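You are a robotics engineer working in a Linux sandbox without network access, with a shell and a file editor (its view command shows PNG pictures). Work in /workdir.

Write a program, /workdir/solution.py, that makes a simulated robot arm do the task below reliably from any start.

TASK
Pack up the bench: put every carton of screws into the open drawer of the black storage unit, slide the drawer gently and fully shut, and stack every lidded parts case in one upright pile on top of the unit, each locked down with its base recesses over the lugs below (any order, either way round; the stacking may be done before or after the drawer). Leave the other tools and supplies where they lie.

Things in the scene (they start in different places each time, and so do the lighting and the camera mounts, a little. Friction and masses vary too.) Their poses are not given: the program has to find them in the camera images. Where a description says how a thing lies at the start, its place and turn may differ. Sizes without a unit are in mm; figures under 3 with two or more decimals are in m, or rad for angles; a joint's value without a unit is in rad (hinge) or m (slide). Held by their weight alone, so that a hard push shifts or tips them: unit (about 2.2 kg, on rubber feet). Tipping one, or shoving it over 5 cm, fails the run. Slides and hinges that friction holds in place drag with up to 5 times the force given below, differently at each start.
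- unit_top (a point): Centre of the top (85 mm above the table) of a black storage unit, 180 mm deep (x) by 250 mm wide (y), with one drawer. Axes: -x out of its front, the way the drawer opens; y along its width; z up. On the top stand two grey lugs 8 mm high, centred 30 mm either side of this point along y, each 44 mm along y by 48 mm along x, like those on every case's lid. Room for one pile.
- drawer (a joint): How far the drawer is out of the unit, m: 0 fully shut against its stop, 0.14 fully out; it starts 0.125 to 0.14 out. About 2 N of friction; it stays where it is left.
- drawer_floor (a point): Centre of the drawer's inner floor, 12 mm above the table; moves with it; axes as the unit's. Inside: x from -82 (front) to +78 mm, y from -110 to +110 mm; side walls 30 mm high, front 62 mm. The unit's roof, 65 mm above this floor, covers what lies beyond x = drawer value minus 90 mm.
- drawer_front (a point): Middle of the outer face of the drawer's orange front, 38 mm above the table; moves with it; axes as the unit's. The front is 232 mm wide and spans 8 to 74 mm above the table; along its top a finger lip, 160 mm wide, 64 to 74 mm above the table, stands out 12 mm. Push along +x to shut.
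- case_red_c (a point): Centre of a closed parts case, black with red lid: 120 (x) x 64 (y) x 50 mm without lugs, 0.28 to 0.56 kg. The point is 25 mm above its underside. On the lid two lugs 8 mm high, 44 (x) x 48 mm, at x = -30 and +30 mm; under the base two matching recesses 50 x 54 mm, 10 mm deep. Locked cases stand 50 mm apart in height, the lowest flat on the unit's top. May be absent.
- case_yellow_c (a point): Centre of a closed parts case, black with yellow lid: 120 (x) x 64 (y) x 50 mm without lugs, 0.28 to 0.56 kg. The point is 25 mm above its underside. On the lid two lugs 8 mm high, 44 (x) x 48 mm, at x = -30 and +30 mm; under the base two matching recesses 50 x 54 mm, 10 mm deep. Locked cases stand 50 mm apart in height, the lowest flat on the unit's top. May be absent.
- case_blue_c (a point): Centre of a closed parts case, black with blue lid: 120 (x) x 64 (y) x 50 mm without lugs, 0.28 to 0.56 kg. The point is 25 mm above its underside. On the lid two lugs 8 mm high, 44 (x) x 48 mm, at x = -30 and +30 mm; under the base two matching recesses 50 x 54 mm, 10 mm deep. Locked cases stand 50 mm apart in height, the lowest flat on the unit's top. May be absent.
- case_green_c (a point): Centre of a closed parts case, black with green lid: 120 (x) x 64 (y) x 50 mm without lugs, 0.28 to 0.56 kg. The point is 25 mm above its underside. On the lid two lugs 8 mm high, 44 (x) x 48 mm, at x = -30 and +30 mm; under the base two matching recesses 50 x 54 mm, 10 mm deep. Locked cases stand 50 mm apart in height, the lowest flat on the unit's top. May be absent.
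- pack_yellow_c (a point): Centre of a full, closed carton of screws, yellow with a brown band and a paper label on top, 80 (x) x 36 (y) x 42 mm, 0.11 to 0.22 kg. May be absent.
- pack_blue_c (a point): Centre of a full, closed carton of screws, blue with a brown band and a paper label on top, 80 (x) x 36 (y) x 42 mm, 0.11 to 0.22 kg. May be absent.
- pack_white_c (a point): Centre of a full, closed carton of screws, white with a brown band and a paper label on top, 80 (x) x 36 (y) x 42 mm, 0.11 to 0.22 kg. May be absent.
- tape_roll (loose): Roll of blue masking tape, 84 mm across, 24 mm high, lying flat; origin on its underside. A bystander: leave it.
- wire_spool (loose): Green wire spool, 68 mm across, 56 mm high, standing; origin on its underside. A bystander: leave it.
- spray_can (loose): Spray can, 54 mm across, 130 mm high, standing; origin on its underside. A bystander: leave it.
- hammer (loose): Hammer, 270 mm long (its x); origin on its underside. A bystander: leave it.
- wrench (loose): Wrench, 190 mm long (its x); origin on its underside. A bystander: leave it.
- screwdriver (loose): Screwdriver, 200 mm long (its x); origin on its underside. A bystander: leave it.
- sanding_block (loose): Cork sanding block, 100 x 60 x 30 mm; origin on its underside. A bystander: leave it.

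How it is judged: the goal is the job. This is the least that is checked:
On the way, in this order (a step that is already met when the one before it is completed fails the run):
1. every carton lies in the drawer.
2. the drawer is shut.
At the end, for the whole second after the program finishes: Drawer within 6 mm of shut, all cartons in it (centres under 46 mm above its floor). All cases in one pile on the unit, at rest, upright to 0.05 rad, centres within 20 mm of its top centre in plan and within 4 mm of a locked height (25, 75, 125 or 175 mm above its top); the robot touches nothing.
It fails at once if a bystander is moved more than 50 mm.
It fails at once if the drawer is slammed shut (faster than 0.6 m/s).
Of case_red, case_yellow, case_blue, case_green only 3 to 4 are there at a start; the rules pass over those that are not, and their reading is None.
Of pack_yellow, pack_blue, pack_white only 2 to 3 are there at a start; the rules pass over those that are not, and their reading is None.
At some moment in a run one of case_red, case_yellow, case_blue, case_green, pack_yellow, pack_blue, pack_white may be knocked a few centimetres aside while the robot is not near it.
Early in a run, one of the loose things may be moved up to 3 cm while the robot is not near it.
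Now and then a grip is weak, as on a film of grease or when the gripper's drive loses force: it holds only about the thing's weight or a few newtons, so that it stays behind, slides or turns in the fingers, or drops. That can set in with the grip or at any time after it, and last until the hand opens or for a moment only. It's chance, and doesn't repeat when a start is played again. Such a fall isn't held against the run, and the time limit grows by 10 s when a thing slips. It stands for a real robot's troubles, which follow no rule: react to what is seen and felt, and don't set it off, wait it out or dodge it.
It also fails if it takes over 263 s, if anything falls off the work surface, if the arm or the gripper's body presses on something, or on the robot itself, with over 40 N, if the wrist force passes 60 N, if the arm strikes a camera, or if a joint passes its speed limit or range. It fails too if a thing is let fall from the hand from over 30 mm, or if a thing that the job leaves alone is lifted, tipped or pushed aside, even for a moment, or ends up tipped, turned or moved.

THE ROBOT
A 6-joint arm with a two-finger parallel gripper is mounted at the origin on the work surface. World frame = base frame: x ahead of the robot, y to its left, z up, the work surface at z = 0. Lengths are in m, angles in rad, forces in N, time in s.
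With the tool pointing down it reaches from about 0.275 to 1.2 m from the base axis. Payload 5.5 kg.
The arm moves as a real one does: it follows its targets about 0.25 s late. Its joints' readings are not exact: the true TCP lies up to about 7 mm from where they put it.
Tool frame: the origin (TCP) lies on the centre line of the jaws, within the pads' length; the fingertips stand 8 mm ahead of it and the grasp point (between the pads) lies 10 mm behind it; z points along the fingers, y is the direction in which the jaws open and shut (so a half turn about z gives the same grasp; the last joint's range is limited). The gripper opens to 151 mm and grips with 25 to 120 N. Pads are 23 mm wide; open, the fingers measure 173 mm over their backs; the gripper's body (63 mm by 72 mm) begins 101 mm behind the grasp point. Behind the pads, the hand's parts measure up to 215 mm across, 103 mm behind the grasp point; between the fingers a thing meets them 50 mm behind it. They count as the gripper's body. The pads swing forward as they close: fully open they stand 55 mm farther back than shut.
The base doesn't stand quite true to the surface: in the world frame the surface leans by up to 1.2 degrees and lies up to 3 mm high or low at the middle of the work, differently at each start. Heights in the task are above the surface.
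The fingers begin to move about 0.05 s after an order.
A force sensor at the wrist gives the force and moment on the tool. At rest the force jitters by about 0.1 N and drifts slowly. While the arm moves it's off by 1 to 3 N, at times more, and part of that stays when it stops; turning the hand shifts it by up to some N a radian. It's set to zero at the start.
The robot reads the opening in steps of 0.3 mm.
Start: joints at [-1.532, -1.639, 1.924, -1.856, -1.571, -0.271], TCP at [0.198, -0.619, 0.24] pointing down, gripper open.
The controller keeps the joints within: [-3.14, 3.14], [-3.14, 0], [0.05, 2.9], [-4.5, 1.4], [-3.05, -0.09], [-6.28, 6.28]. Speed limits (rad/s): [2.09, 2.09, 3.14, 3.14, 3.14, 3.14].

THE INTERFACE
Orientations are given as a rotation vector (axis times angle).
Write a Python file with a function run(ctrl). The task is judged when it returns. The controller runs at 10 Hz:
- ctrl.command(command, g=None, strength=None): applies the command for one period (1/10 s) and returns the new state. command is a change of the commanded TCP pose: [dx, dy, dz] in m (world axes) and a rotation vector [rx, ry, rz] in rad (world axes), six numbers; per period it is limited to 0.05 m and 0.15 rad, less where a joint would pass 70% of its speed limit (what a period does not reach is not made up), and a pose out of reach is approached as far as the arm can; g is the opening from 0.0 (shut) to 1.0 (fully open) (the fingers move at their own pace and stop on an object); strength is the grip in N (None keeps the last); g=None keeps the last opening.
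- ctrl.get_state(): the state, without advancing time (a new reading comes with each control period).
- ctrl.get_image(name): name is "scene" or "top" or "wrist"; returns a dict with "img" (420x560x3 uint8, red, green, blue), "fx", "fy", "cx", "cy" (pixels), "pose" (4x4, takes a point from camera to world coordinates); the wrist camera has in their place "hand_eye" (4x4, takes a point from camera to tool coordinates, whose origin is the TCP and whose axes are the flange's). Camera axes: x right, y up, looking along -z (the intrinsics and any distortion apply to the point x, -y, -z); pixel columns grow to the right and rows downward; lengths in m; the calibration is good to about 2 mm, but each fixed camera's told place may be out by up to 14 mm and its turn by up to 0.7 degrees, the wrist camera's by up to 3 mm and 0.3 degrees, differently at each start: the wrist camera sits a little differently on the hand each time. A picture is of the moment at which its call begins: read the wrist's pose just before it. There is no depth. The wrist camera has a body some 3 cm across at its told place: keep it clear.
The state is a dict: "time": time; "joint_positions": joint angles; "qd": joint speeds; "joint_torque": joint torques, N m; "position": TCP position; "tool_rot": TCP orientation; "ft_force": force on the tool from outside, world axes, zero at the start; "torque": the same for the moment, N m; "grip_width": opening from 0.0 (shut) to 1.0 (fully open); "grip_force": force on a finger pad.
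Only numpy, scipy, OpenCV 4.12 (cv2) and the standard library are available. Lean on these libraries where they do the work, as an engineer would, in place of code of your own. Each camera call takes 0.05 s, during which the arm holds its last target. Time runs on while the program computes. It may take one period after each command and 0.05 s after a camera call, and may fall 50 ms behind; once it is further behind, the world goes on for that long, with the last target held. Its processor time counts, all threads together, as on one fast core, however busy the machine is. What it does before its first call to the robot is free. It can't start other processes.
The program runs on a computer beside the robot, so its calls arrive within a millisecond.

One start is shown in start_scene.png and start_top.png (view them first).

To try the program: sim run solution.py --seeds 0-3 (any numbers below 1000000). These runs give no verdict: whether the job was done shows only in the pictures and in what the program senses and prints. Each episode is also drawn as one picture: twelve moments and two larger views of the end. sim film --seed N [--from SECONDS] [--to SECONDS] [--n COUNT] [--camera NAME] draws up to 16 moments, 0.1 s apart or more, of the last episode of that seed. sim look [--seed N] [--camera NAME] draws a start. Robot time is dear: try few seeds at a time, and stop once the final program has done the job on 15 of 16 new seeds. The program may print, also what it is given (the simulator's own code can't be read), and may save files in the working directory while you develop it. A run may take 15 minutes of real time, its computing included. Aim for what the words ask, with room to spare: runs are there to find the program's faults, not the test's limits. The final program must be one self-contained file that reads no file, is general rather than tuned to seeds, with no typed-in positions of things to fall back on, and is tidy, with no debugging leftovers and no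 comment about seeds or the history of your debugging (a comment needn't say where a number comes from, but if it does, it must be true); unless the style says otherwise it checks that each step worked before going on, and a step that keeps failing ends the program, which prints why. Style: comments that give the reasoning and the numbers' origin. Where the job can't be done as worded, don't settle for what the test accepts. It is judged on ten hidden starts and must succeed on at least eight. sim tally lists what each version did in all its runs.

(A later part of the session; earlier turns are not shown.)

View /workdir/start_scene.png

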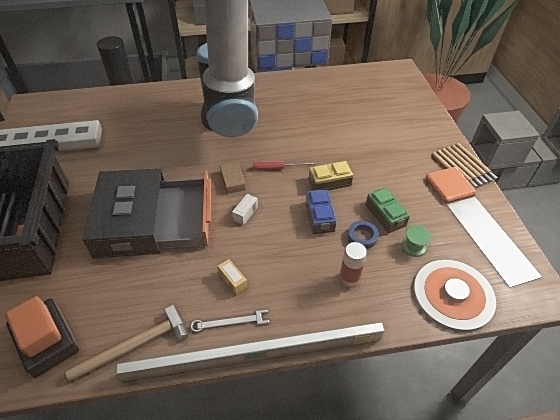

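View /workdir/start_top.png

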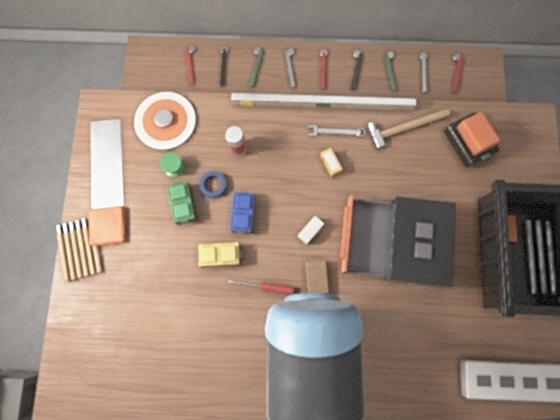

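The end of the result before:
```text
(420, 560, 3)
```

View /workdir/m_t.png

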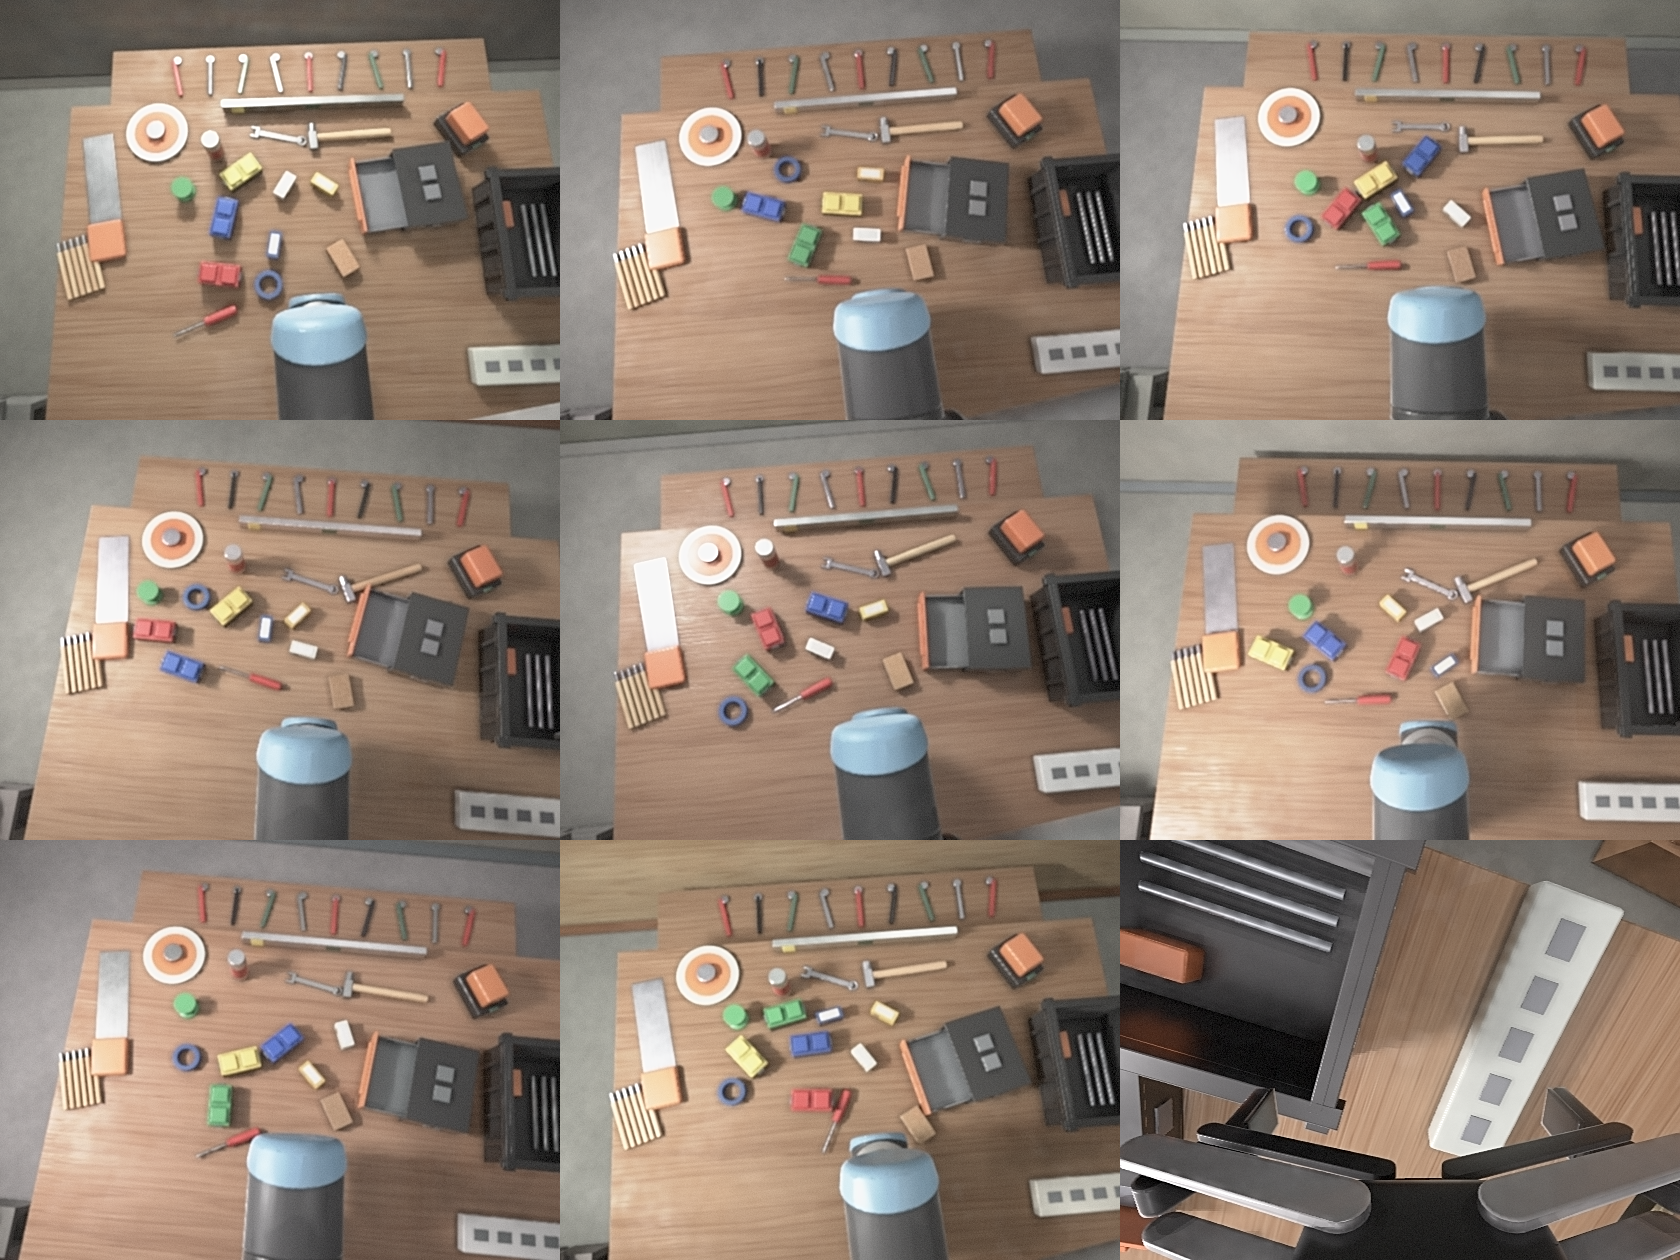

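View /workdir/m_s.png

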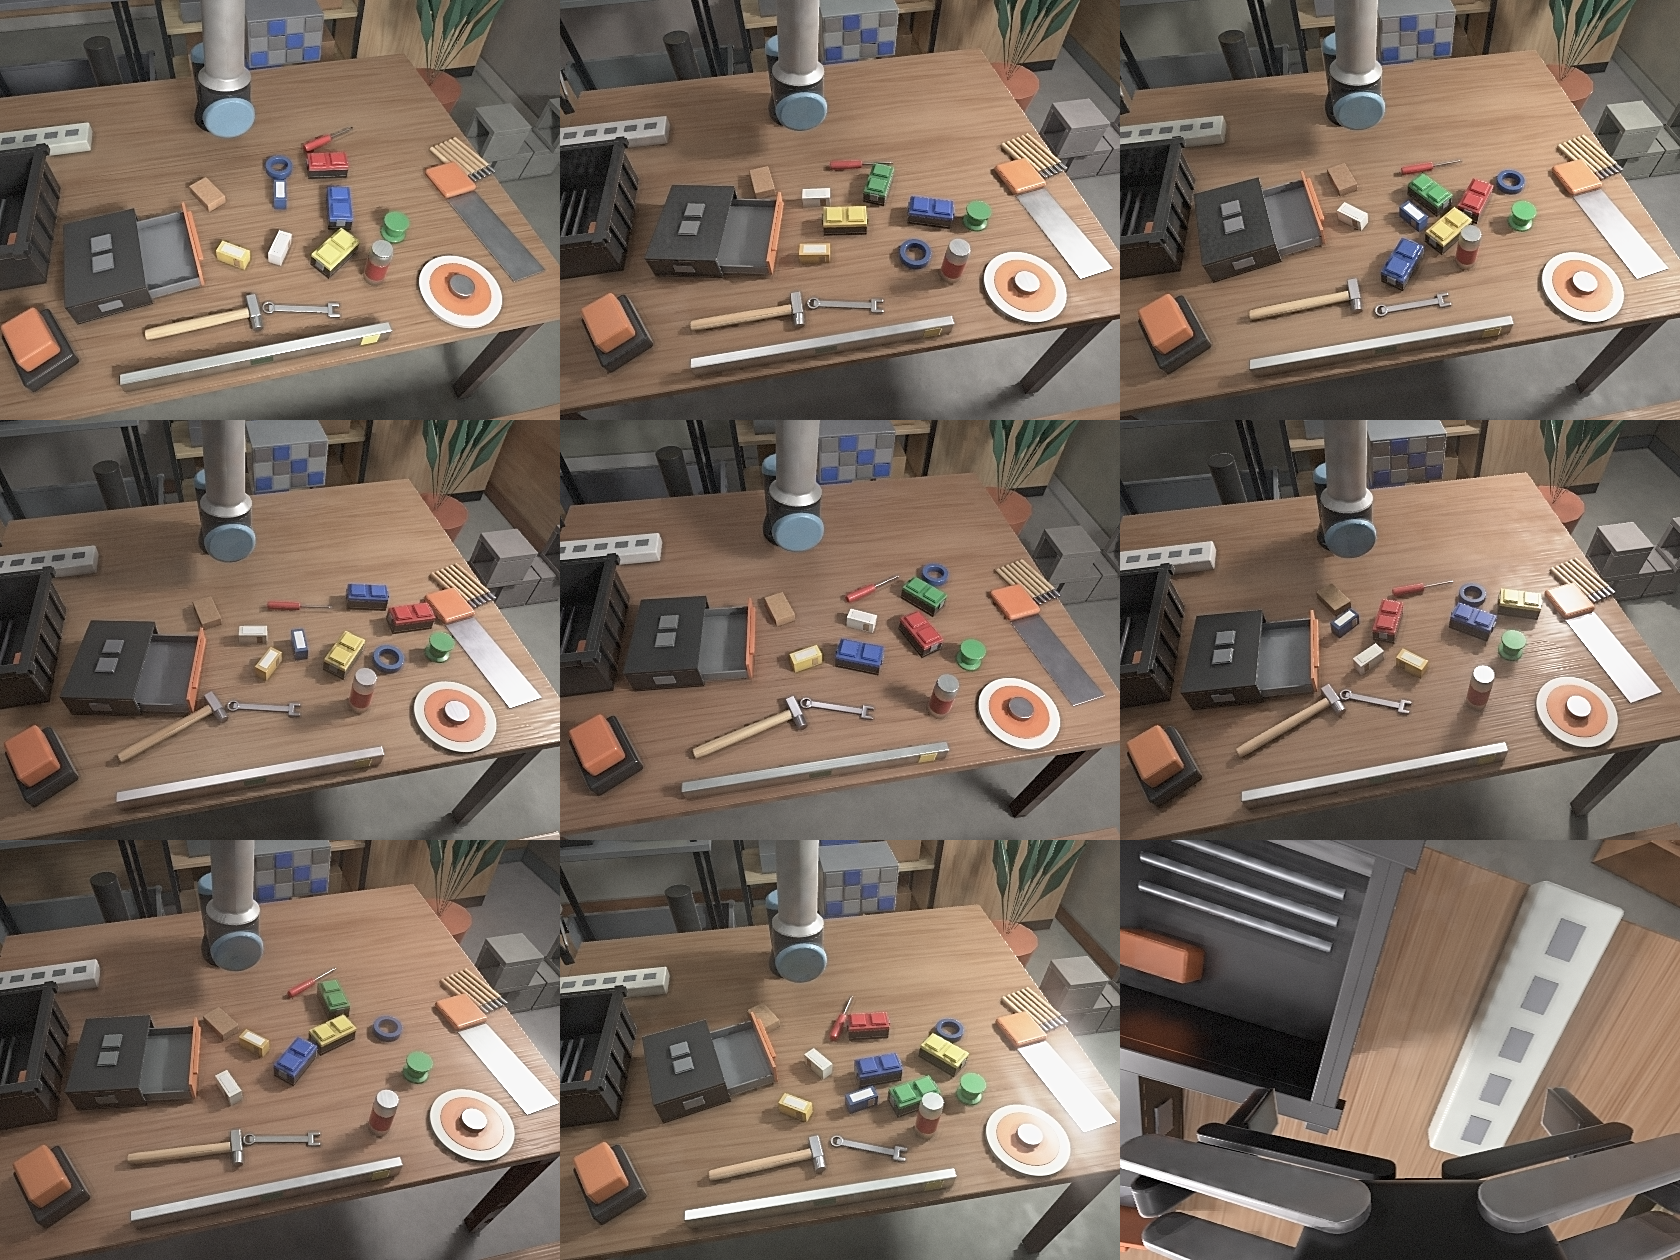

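```bash
cd /workdir; mkdir -p d; cat > probe.py <<'E'
import numpy as np, pickle, time, os
from scipy.spatial.transform import Rotation as R
def run(c):
    np.set_printoptions(precision=4,suppress=True)
    s=c.get_state(); print(s)
    D=[]
    def snap(n):
        s=c.get_state(); im=c.get_image(n); D.append((n,s,im)); return im
    for n in ('top','scene','wrist'):
        im=snap(n); print(n,{k:v for k,v in im.items() if k!='img'})
    P=[np.array(s['position']),R.from_rotvec(s['tool_rot'])]
    print(P[1].as_matrix())
    def go(p,yaw,g=None):
        r=R.from_euler('z',yaw)*R.from_rotvec([np.pi,0,0])
        d=np.array(p)-P[0]; w=(r*P[1].inv()).as_rotvec()
        n=int(max(np.linalg.norm(d)/.025,np.linalg.norm(w)/.08))+3
        u=np.diff((1-np.cos(np.linspace(0,np.pi,n+1)))/2)
        for k in u: s=c.command(np.r_[d*k,w*k],g)
        P[:]=np.array(p),r
        for i in range(7): s=c.command(np.zeros(6),g)
        print(s['time'],s['position']-P[0],s['joint_positions'],s['ft_force'],s['grip_width'])
    y0=np.arctan2(*P[1].as_matrix()[[1,0],0]); print(y0)
    go([.2,-.62,.35],y0)
    for p in ([.6,-.3,.35],[.6,0,.35],[.6,.3,.35],[.6,.15,.2],[.6,-.3,.2]):
        go(p,0); snap('wrist');snap('top')
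    for g in (.7,.5,.3,0):
        go([.6,-.3,.2],0,g); snap('wrist'); snap('scene')
    pickle.dump(D,open(f'd/probe_{int(time.time())}.pkl','wb'))
E
sim run probe.py --seeds 1; ls d
```

```text
seed 1: ran (19.45 s)
  peaks (forces smoothed over 0.04 s; joint_speed as a share of its limit): {'wrist_N': 1.17, 'joint_speed': 0.27}
  printed:
    {'time': 0.0, 'joint_positions': array([-1.532 , -1.6387,  1.9242, -1.8563, -1.5708, -0.271 ]), 'qd': array([-0.0002,  0.0002, -0.0009, -0.0008,  0.0014,  0.001 ]), 'joint_torque': array([  0.735 , -40.7234, -47.0314,  -4.5256,   0.0748,   0.0231]), 'position': array([ 0.1982, -0.6191,  0.24  ]), 'tool_rot': array([ 2.5376, -1.8521,  0.    ]), 'ft_force': array([0., 0., 0.]), 'torque': array([0.0061, 0.004 , 0.0023]), 'grip_force': 0.0, 'grip_width': 0.9990716180371354}
    top {'fx': 434.9202401620504, 'fy': 434.9202401620504, 'cx': 287.2447267608957, 'cy': 207.9151152967563, 'pose': array([[-0.037 ,  0.9776, -0.207 ,  0.2473],
           [-0.9992, -0.0389, -0.0053,  0.0893],
           [-0.0132,  0.2067,  0.9783,  1.3571],
           [ 0.    ,  0.    ,  0.    ,  1.    ]])}
    scene {'fx': 443.9219905158604, 'fy': 443.9219905158604, 'cx': 276.60573300152055, 'cy': 206.43631459597336, 'pose': array([[ 0.2002, -0.7353,  0.6475,  1.3022],
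           [ 0.9797,  0.1461, -0.1371, -0.0701],
           [ 0.0062,  0.6618,  0.7496,  0.9682],
           [ 0.    ,  0.    ,  0.    ,  1.    ]])}
    wrist {'fx': 335.059806015205, 'fy': 335.059806015205, 'cx': 275.1142472825466, 'cy': 210.47871689259807, 'hand_eye': array([[-0.0002,  0.9401,  0.341 ,  0.093 ],
           [ 1.    ,  0.0001,  0.0004, -0.0119],
           [ 0.0004,  0.341 , -0.9401, -0.2147],
           [ 0.    ,  0.    ,  0.    ,  1.    ]])}
    [[ 0.3049 -0.9524  0.    ]
     [-0.9524 -0.3049 -0.    ]
     [ 0.      0.     -1.    ]]
    -1.2610051911527904
    1.55 [-0.     -0.     -0.0002] [-1.5291 -1.6706  1.7572 -1.6574 -1.5708 -0.2682] [0.249  0.1736 0.3765] 0.9990716180371354
    4.55 [-0.0001 -0.0001 -0.    ] [-0.7262 -1.6376  1.7268 -1.66   -1.5708 -0.7259] [-0.0166  0.6174 -0.3164] 0.9990716180371354
    6.75 [ 0.     -0.0002  0.    ] [-0.2945 -1.76    1.8324 -1.6432 -1.5708 -0.2945] [0.4962 0.7269 0.0636] 0.9990716180371354
    8.95 [-0.     -0.0002 -0.    ] [ 0.201  -1.6376  1.7268 -1.66   -1.5708  0.201 ] [-0.0231  0.6274  0.0748] 0.9990716180371354
    10.85 [-0.      0.0001  0.0001] [-0.04   -1.6716  2.0276 -1.9267 -1.5708 -0.04  ] [0.4348 0.9244 0.1434] 0.9990716180371354
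    13.65 [0.     0.0001 0.    ] [-0.7259 -1.5809  1.9429 -1.9328 -1.5708 -0.7259] [0.602  0.877  0.2004] 0.9990716180371354
    14.75 [-0. -0.  0.] [-0.726  -1.5808  1.9428 -1.9328 -1.5708 -0.726 ] [0.5423 0.8805 0.0612] 0.6993501326259948
    15.85 [-0.  0.  0.] [-0.726  -1.5809  1.9428 -1.9328 -1.5708 -0.726 ] [0.4771 0.966  0.2272] 0.4995358090185677
    16.95 [-0. -0. -0.] [-0.7261 -1.5808  1.9428 -1.9328 -1.5708 -0.726 ] [0.1933 0.7687 0.1646] 0.29972148541114063
    18.05 [ 0. -0.  0.] [-0.726  -1.5808  1.9428 -1.9328 -1.5708 -0.7261] [0.3095 0.9409 0.2792] 0.0
seed 1 drawn, picture: /workdir/pics/film_1_1.png
1 run
probe_1799216428.pkl
```

```bash
cd /workdir; python3 -c "
import cv2,numpy as np,pickle,glob
D=pickle.load(open(glob.glob('d/probe*')[0],'rb'))
W=[im['img'][...,::-1] for n,s,im in D if n=='wrist'][1:]
cv2.imwrite('m.png',np.vstack([np.hstack(W[i*3:i*3+3]) for i in range(3)]))
W=[im['img'][...,::-1] for n,s,im in D if n!='wrist'][2:]
cv2.imwrite('m2.png',np.vstack([np.hstack(W[i*3:i*3+3]) for i in range(3)]))
"
```

View /workdir/m.png

View /workdir/m2.png

View /workdir/pics/film_1_1.png

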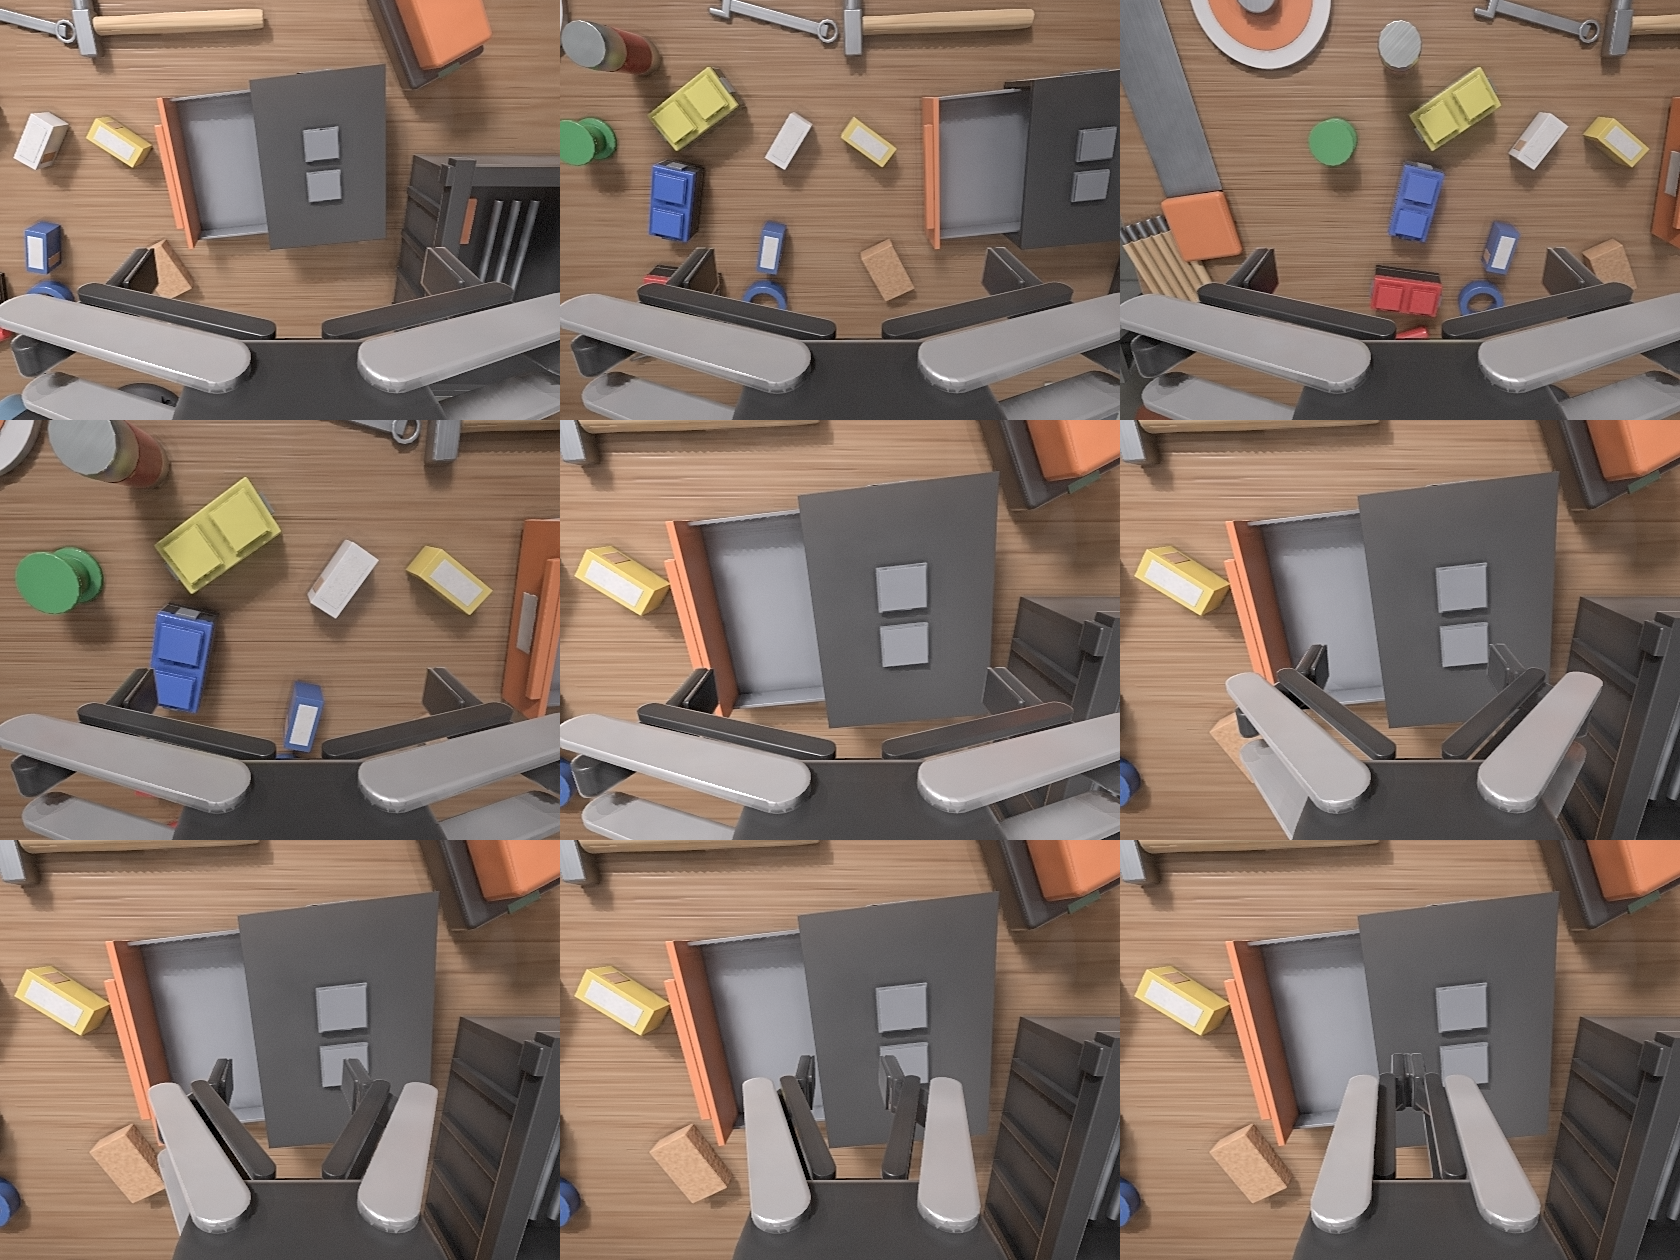

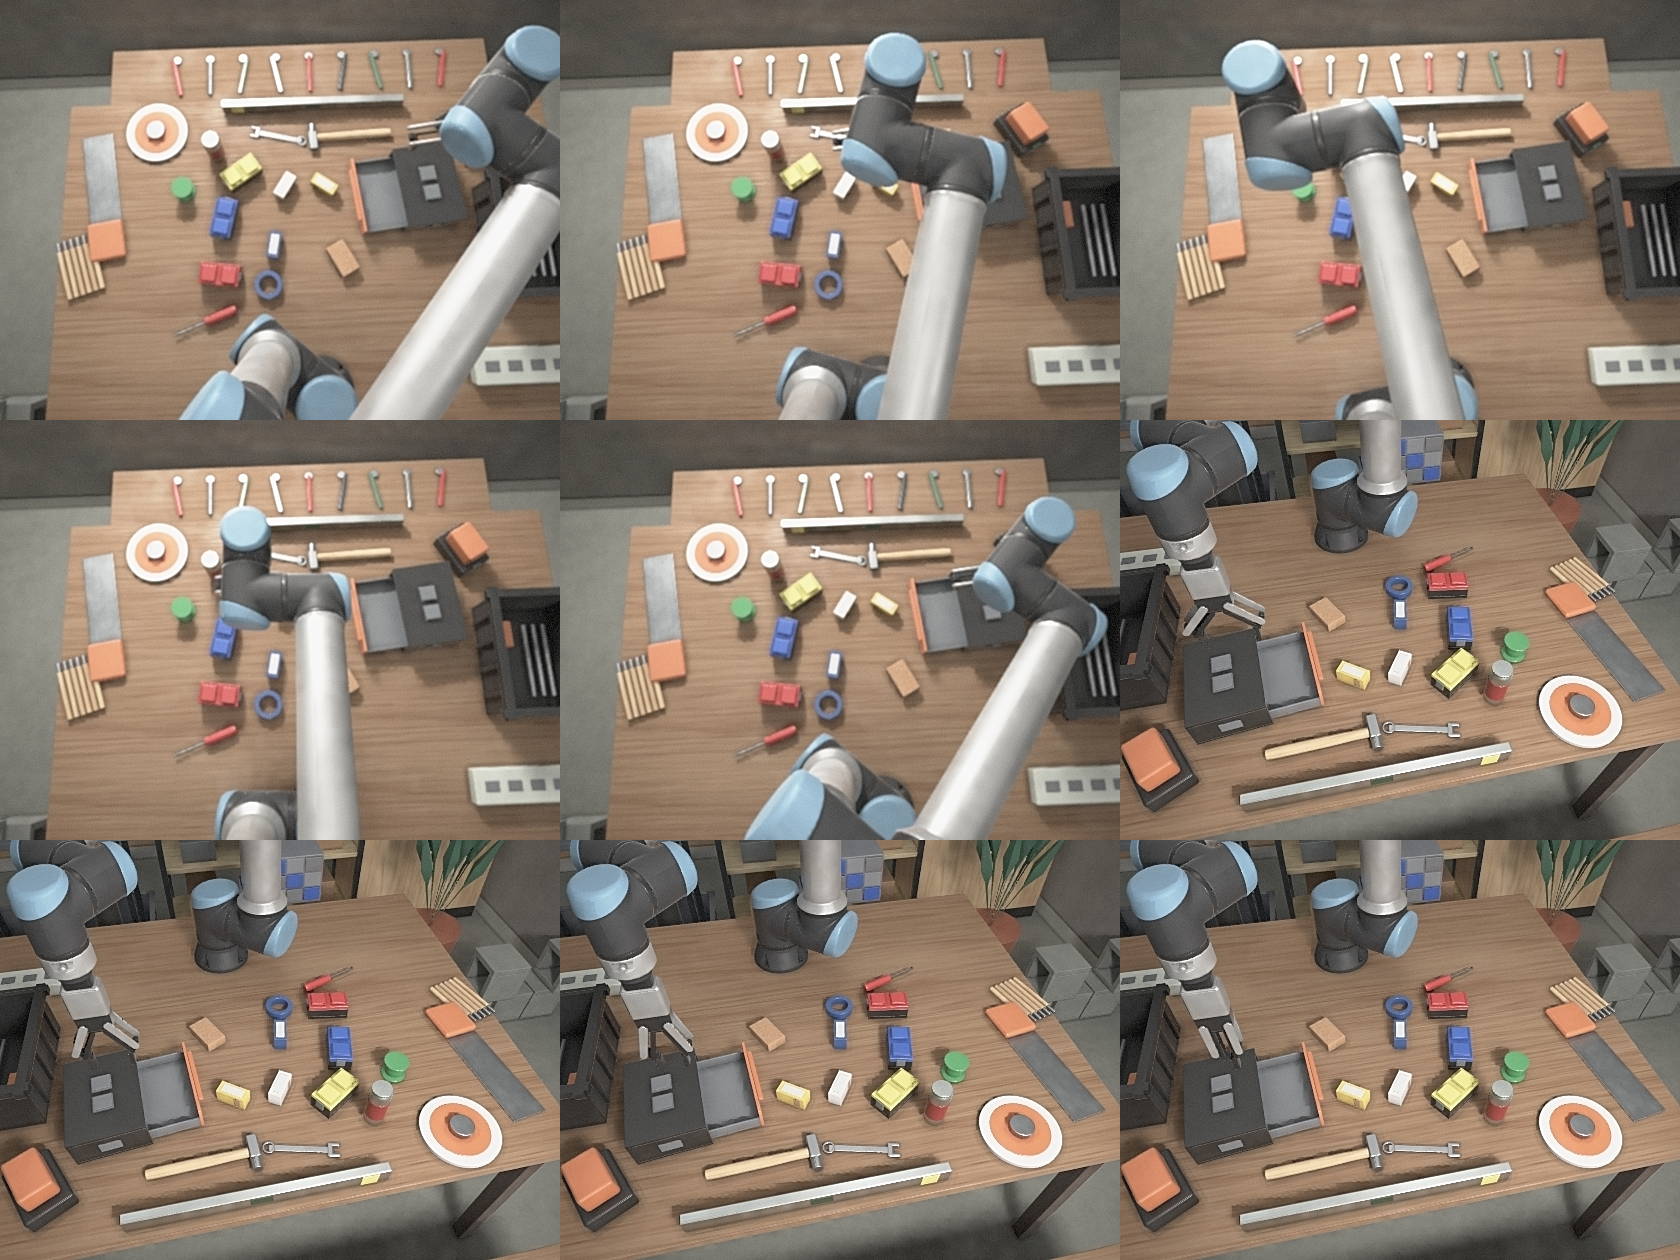

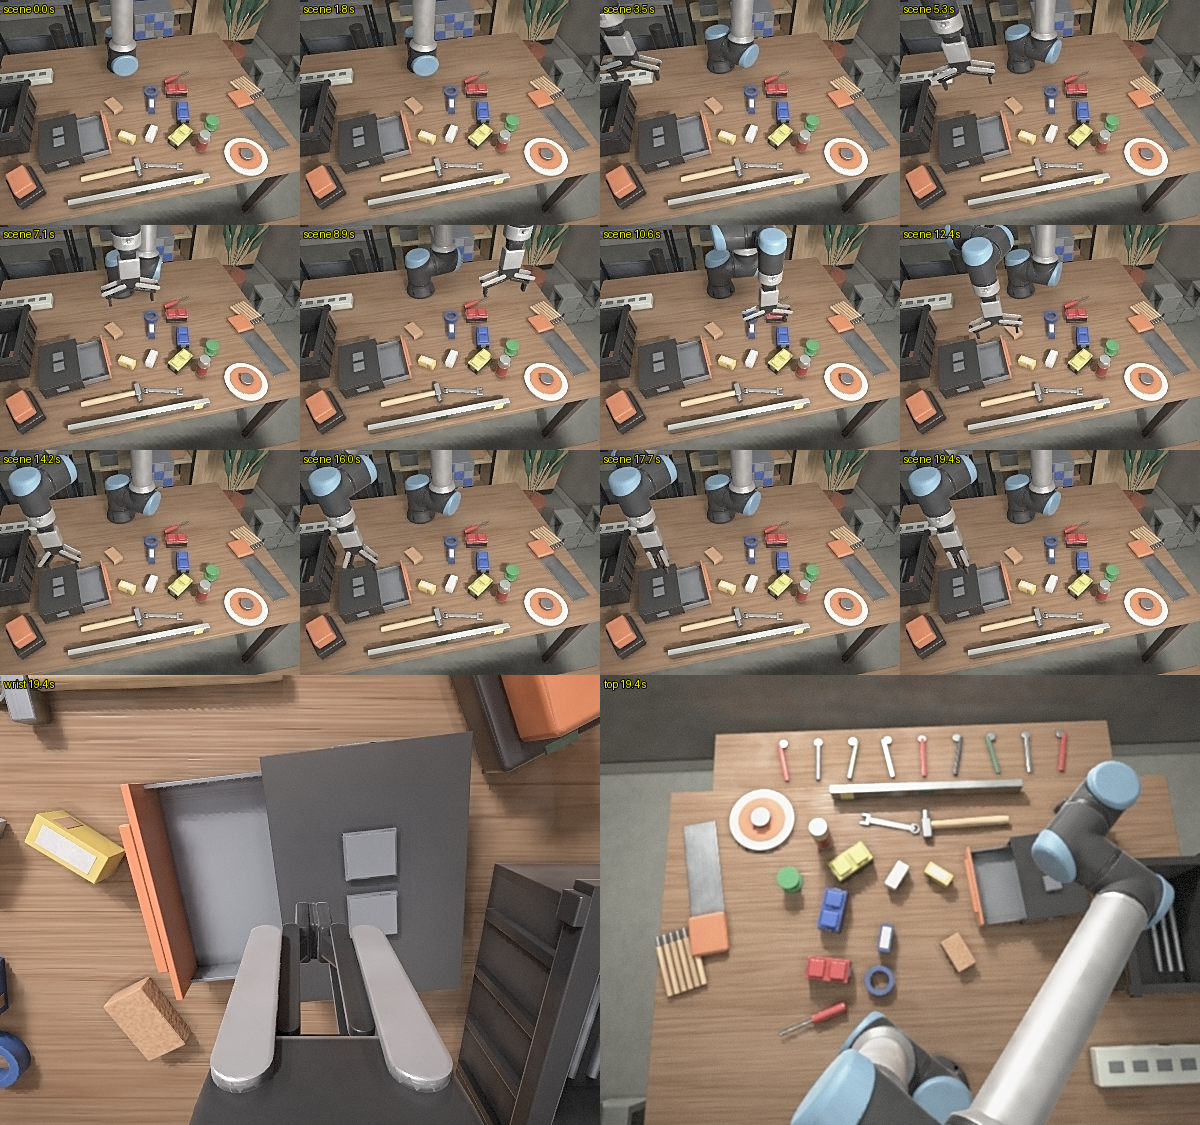

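```bash
cd /workdir; cat > probe2.py <<'E'
import numpy as np, pickle, time, os
from scipy.spatial.transform import Rotation as R
def run(c):
    np.set_printoptions(precision=4,suppress=True)
    s=c.get_state()
    D=[]
    def snap(n):
        s=c.get_state(); im=c.get_image(n); D.append((n,s,im)); return im
    P=[np.array(s['position']),R.from_rotvec(s['tool_rot'])]
    def go(p,yaw,g=None,v=.03):
        r=R.from_euler('z',yaw)*R.from_rotvec([np.pi,0,0])
        d=np.array(p)-P[0]; w=(r*P[1].inv()).as_rotvec()
        n=int(max(np.linalg.norm(d)/v,np.linalg.norm(w)/.08))+3
        u=np.diff((1-np.cos(np.linspace(0,np.pi,n+1)))/2)
        for k in u: s=c.command(np.r_[d*k,w*k],g)
        P[:]=np.array(p),r
        e=[]
        for i in range(7): s=c.command(np.zeros(6),g); e.append(1e3*np.linalg.norm(s['position']-P[0]))
        print(s['time'],np.array(e),s['ft_force'],s['grip_width'])
    go([.3,-.5,.3],-1.)
    go([.4,-.3,.2],0)
    # touch the bare table at several openings
    for g in (0,.24,.42,.55,.7,0):
        go([.35,-.3,.02],0,g)
        f0=c.get_state()['ft_force'];L=[]
        for i in range(90):
            s=c.command([0,0,-.0007,0,0,0]);P[0][2]-=.0007
            L.append((s['position'][2]*1e3,s['ft_force'][2]-f0[2]))
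            if L[-1][1]>3:break
        for i in range(3):
            s=c.command([0,0,.001,0,0,0]);P[0][2]+=.001;L.append((s['position'][2]*1e3,s['ft_force'][2]-f0[2]))
        print(g,np.array(L[-6:]).round(2).tolist())
        go([.35,-.3,.02],0)
    go([.35,-.3,.2],0,1)
    for p,y in (([.68,.2,.16],0),([.68,.2,.16],1.5),([.55,.28,.1],0),([.48,.1,.1],0),([.65,.0,.1],0),([.65,.0,.1],-1.2)):
        go(np.r_[P[0][:2],.16],np.arctan2(*P[1].as_matrix()[[1,0],0]));go(p,y); snap('wrist')
    pickle.dump(D,open(f'd/p2.pkl','wb'))
E
sim run probe2.py --seeds 1;python3 -c "
import cv2,numpy as np,pickle,glob
D=pickle.load(open('d/p2.pkl','rb'))
W=[cv2.resize(im['img'][:330,60:500,::-1],None,fx=1.5,fy=1.5,interpolation=cv2.INTER_CUBIC) for n,s,im in D]
cv2.imwrite('m.png',np.vstack([np.hstack(W[i*3:i*3+3]) for i in range(2)]))
"
```

View /workdir/m.png

```text
seed 1: stopped at 6.47 s: the force at the wrist passed 60 N (6.47 s)
  peaks (forces smoothed over 0.04 s; joint_speed as a share of its limit): {'wrist_N': 60.04, 'joint_speed': 0.21}
  printed:
    1.5 [21.2794 10.6534  5.1292  2.4242  1.1384  0.526   0.2353] [0.1119 0.0544 0.3548] 0.9990716180371354
    3.7 [10.5041  5.2034  2.5122  1.1701  0.5581  0.2468  0.1344] [ 0.2947  0.754  -0.2046] 0.9990716180371354
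    5.3 [19.079   9.4767  4.5349  2.114   0.9903  0.4817  0.2075] [0.3511 0.6676 0.429 ] 0.0
seed 1 drawn, picture: /workdir/pics/film_2_1.png
1 run
Traceback (most recent call last):
  File "<string>", line 3, in <module>
    D=pickle.load(open('d/p2.pkl','rb'))
                  ~~~~^^^^^^^^^^^^^^^^^
FileNotFoundError: [Errno 2] No such file or directory: 'd/p2.pkl'
```

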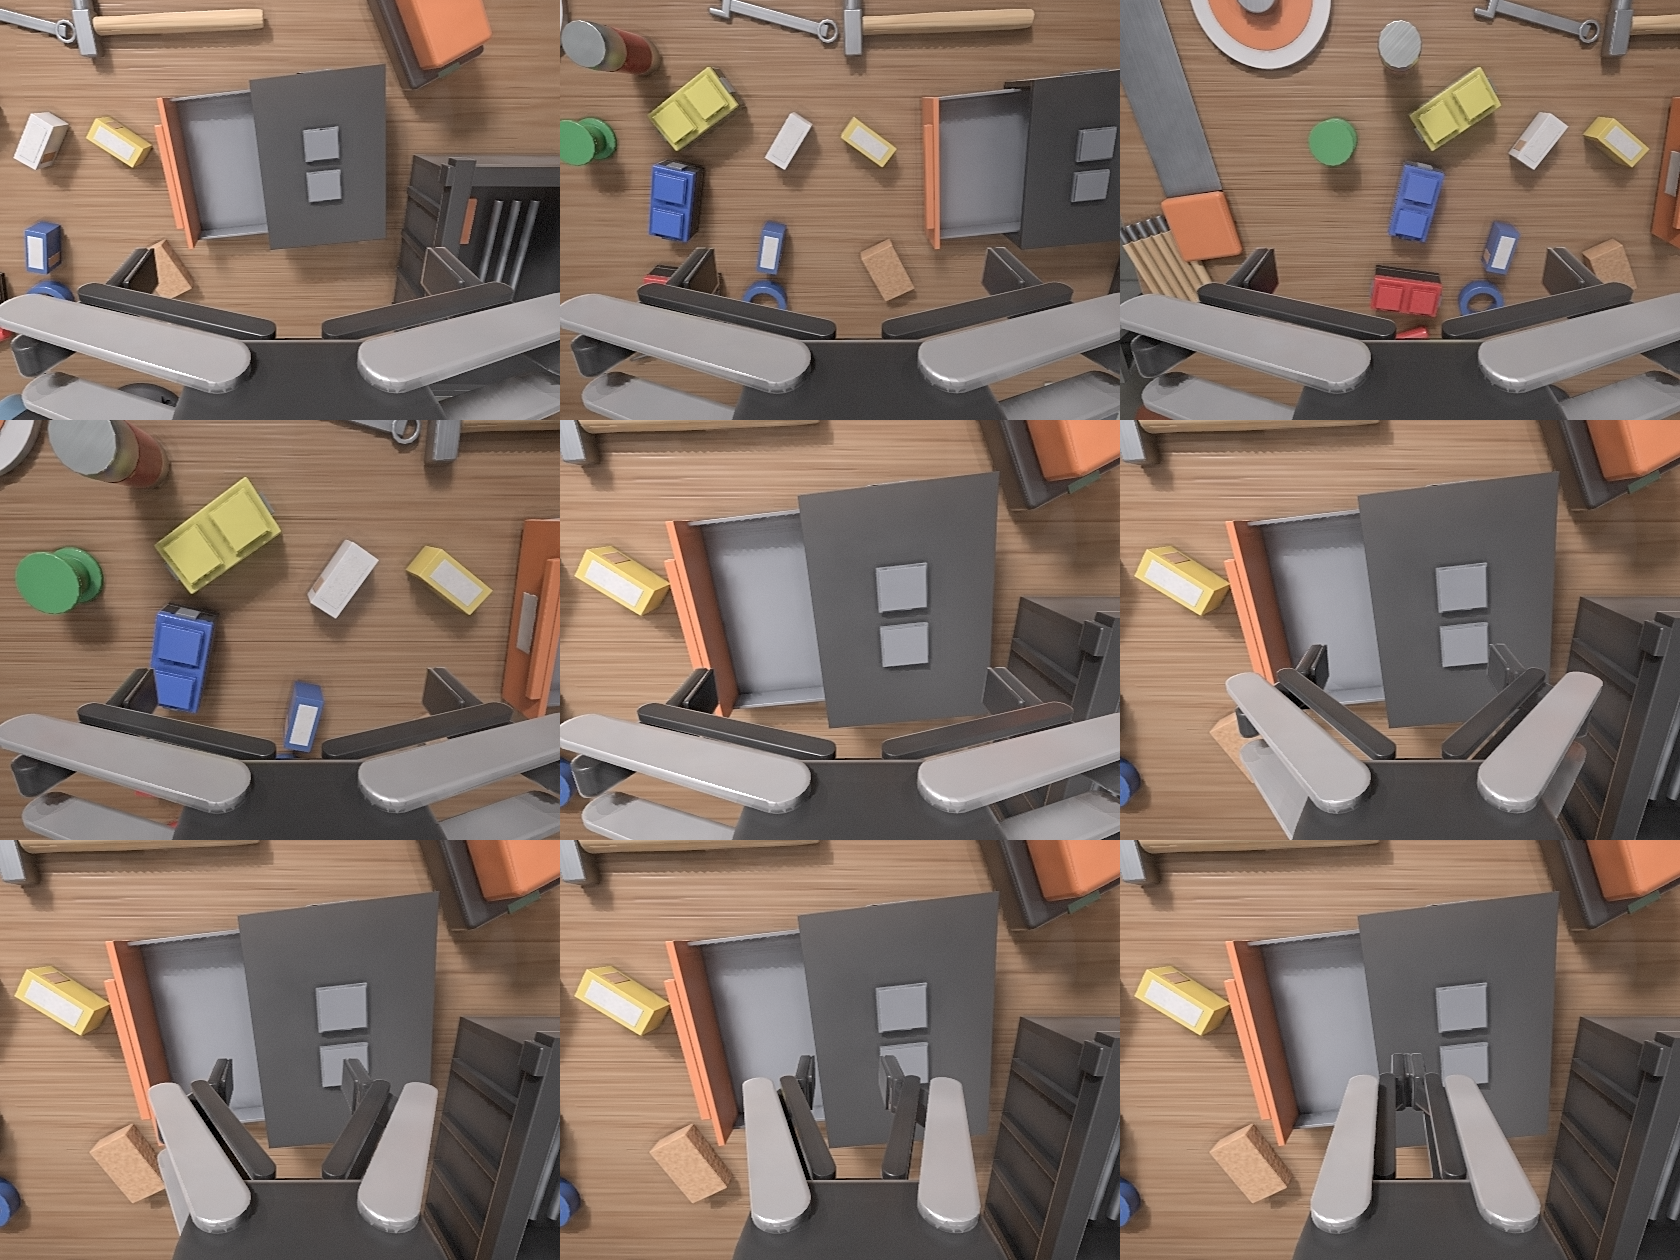

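```bash
cd /workdir; python3 - <<'E'
s=open('probe2.py').read()
a=s.index("    # touch");b=s.index("    go([.35,-.3,.2],0,1)");c=s.index("    pickle.dump")
touch='''    pickle.dump(D,open(f'd/p2.pkl','wb'))
    go(np.r_[P[0][:2],.2],0);go([.35,-.3,.2],0,0)
    for g,z in ((0,.017),(.24,.017),(.42,.015),(.55,.010),(.7,.003)):
        go([.35,-.3,.025],0,g);go([.35,-.3,z],0,g)
        f0=c.get_state()['ft_force'];L=[]
        for i in range(120):
            s=c.command([0,0,-.0002,0,0,0]);P[0][2]-=.0002
            L.append((P[0][2]*1e3,s['position'][2]*1e3,s['ft_force'][2]-f0[2]))
            if L[-1][2]>2:break
        for i in range(4):
            d=.0 if (g==.24 and i<3 and L[-1][2]<25) else .001
            s=c.command([0,0,d,0,0,0]);P[0][2]+=d;L.append((P[0][2]*1e3,s['position'][2]*1e3,s['ft_force'][2]-f0[2]))
        print(g,np.array(L[-7:]).round(2).tolist())
        go([.35,-.3,.025],0)
'''
open('probe2.py','w').write(s[:a]+s[b:c]+touch)
E
sim run probe2.py --seeds 1;python3 -c "
import cv2,numpy as np,pickle,glob
D=pickle.load(open('d/p2.pkl','rb'))
W=[cv2.resize(im['img'][:330,60:500,::-1],None,fx=1.5,fy=1.5,interpolation=cv2.INTER_CUBIC) for n,s,im in D]
cv2.imwrite('m.png',np.vstack([np.hstack(W[i*3:i*3+3]) for i in range(2)]))
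"
```

View /workdir/m.png

```text
seed 1: ran (64.3 s)
  peaks (forces smoothed over 0.04 s; joint_speed as a share of its limit): {'wrist_N': 14.32, 'joint_speed': 0.42}
  printed:
    1.5 [21.2794 10.6534  5.1292  2.4242  1.1384  0.526   0.2353] [0.1119 0.0544 0.3548] 0.9990716180371354
    3.7 [10.5041  5.2034  2.5122  1.1701  0.5581  0.2468  0.1344] [ 0.2947  0.754  -0.2046] 0.9990716180371354
    4.8 [15.4245  7.9374  3.8895  1.8674  0.8677  0.4109  0.1914] [ 0.2708  0.7203 -0.0007] 0.9990716180371354
    5.9 [12.4377  6.2774  3.092   1.4749  0.6758  0.3184  0.1567] [-0.1047  0.61    0.2787] 0.9990716180371354
    8.8 [12.8695  6.3869  3.0651  1.4452  0.6858  0.3113  0.1231] [-0.0825  0.606  -0.0059] 0.9990716180371354
    9.85 [0.0241 0.0153 0.0149 0.0236 0.0164 0.0097 0.0235] [-0.1736  0.6156  0.2414] 0.9990716180371354
    12.65 [0.0142 0.0159 0.0232 0.0138 0.0085 0.0158 0.019 ] [-0.2942  0.7895  0.5189] 0.9990716180371354
    13.7 [0.0023 0.0167 0.0117 0.0027 0.0203 0.0155 0.0192] [-0.3826  0.7181  0.3669] 0.9990716180371354
    16.5 [3.7156 1.8504 0.8872 0.3953 0.1807 0.0864 0.0449] [0.0949 0.2961 0.2239] 0.9990716180371354
    17.75 [14.6205  7.3727  3.5502  1.6762  0.8002  0.3476  0.1651] [ 0.3937  0.724  -0.077 ] 0.9990716180371354
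    19.35 [20.911  10.4639  5.0231  2.3787  1.1114  0.5161  0.247 ] [ 0.4525  0.4946 -0.0819] 0.9990716180371354
    20.6 [14.68    7.3997  3.5847  1.6888  0.8155  0.3834  0.156 ] [ 0.2425  0.5194 -0.354 ] 0.9990716180371354
    22.2 [22.1361 11.0993  5.3778  2.5435  1.1973  0.5459  0.2708] [0.1021 0.5443 0.0634] 0.9990716180371354
    23.45 [14.643   7.3437  3.5408  1.6457  0.7931  0.3509  0.1465] [0.3607 0.863  0.1286] 0.9990716180371354
    25.95 [1.812  0.8744 0.4288 0.1876 0.1126 0.0481 0.0402] [0.4725 0.5307 0.2039] 0.9990716180371354
    28.5 [3.0186 1.4836 0.6891 0.3316 0.1589 0.0757 0.0185] [ 0.7945  0.4201 -0.1224] 0.9990716180371354
    30.9 [14.3683  7.1375  3.4394  1.6175  0.7567  0.3418  0.1555] [0.4808 0.8397 0.0178] 0.0
    32.4 [21.5921 10.739   5.0929  2.4318  1.13    0.5272  0.248 ] [ 0.1365  0.4947 -0.0003] 0.0
    33.4 [3.2564 1.6778 0.8252 0.3999 0.1945 0.0963 0.0464] [-0.1156  0.4057  0.3035] 0.0
    0 [[15.0, 15.47, -0.3], [14.8, 15.28, 0.35], [14.6, 15.18, 5.99], [15.6, 15.14, 10.35], [16.6, 15.24, 1.91], [17.6, 15.66, -0.22], [18.6, 16.42, 0.25]]
    36.0 [2.753  1.4177 0.6907 0.3184 0.1379 0.0806 0.0455] [-0.0146  0.546   0.1264] -0.0
    37.0 [0.0147 0.0106 0.0124 0.0081 0.0197 0.0134 0.0147] [-0.1244  0.4916  0.0286] 0.24051724137931038
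    38.0 [3.2512 1.6596 0.8158 0.3864 0.1847 0.0835 0.0482] [0.3747 0.809  0.0711] 0.24051724137931038
    0.24 [[13.0, 13.49, -0.04], [12.8, 13.28, 0.14], [12.6, 13.12, 3.11], [12.6, 13.04, 7.97], [12.6, 13.0, 11.31], [12.6, 12.97, 12.88], [13.6, 12.99, 12.06]]
    41.6 [4.7184 2.4197 1.1692 0.5576 0.2752 0.1079 0.0551] [0.2557 0.769  0.2514] 0.24051724137931038
    42.6 [0.0157 0.0174 0.0051 0.0207 0.0095 0.0258 0.0192] [0.0319 0.7218 0.1787] 0.4199801061007958
    43.6 [4.0467 2.094  1.0232 0.487  0.2235 0.1151 0.0667] [0.2498 0.7131 0.0943] 0.4199801061007958
    0.42 [[8.4, 8.88, -0.08], [8.2, 8.68, 1.01], [8.0, 8.57, 6.22], [9.0, 8.52, 10.17], [10.0, 8.65, 2.65], [11.0, 9.08, 0.12], [12.0, 9.83, 0.36]]
    48.5 [5.4449 2.8061 1.3657 0.637  0.2963 0.1379 0.0673] [0.7692 0.7198 0.329 ] 0.4199801061007958
    49.5 [0.0056 0.0091 0.0228 0.0088 0.0196 0.0118 0.0196] [0.657  0.6282 0.3409] 0.5494893899204245
    50.5 [6.0499 3.1802 1.5337 0.712  0.3478 0.1711 0.0849] [0.1527 0.4627 0.7813] 0.5494893899204245
    0.55 [[3.4, 3.88, -0.44], [3.2, 3.68, -0.42], [3.0, 3.52, 2.86], [4.0, 3.46, 6.89], [5.0, 3.59, 0.14], [6.0, 4.06, -0.23], [7.0, 4.81, -0.32]]
    55.4 [7.4654 3.8599 1.8785 0.9028 0.418  0.2125 0.0765] [ 0.264   0.9243 -0.1363] 0.5494893899204245
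    56.4 [0.0314 0.02   0.0334 0.0088 0.0199 0.0141 0.02  ] [ 0.2438  1.1883 -0.1114] 0.6993501326259948
    57.4 [8.8906 4.5777 2.2422 1.0633 0.5038 0.2429 0.1187] [0.2428 0.8534 0.0872] 0.6993501326259948
    0.7 [[-5.0, -4.51, -0.31], [-5.2, -4.7, -0.18], [-5.4, -4.89, 2.84], [-4.4, -4.95, 7.39], [-3.4, -4.82, 0.68], [-2.4, -4.35, 0.45], [-1.4, -3.58, 0.02]]
    63.0 [10.9279  5.6323  2.7462  1.3101  0.6133  0.2743  0.1126] [ 0.7607  0.3172 -0.3312] 0.6993501326259948
seed 1 drawn, picture: /workdir/pics/film_3_1.png
1 run
```

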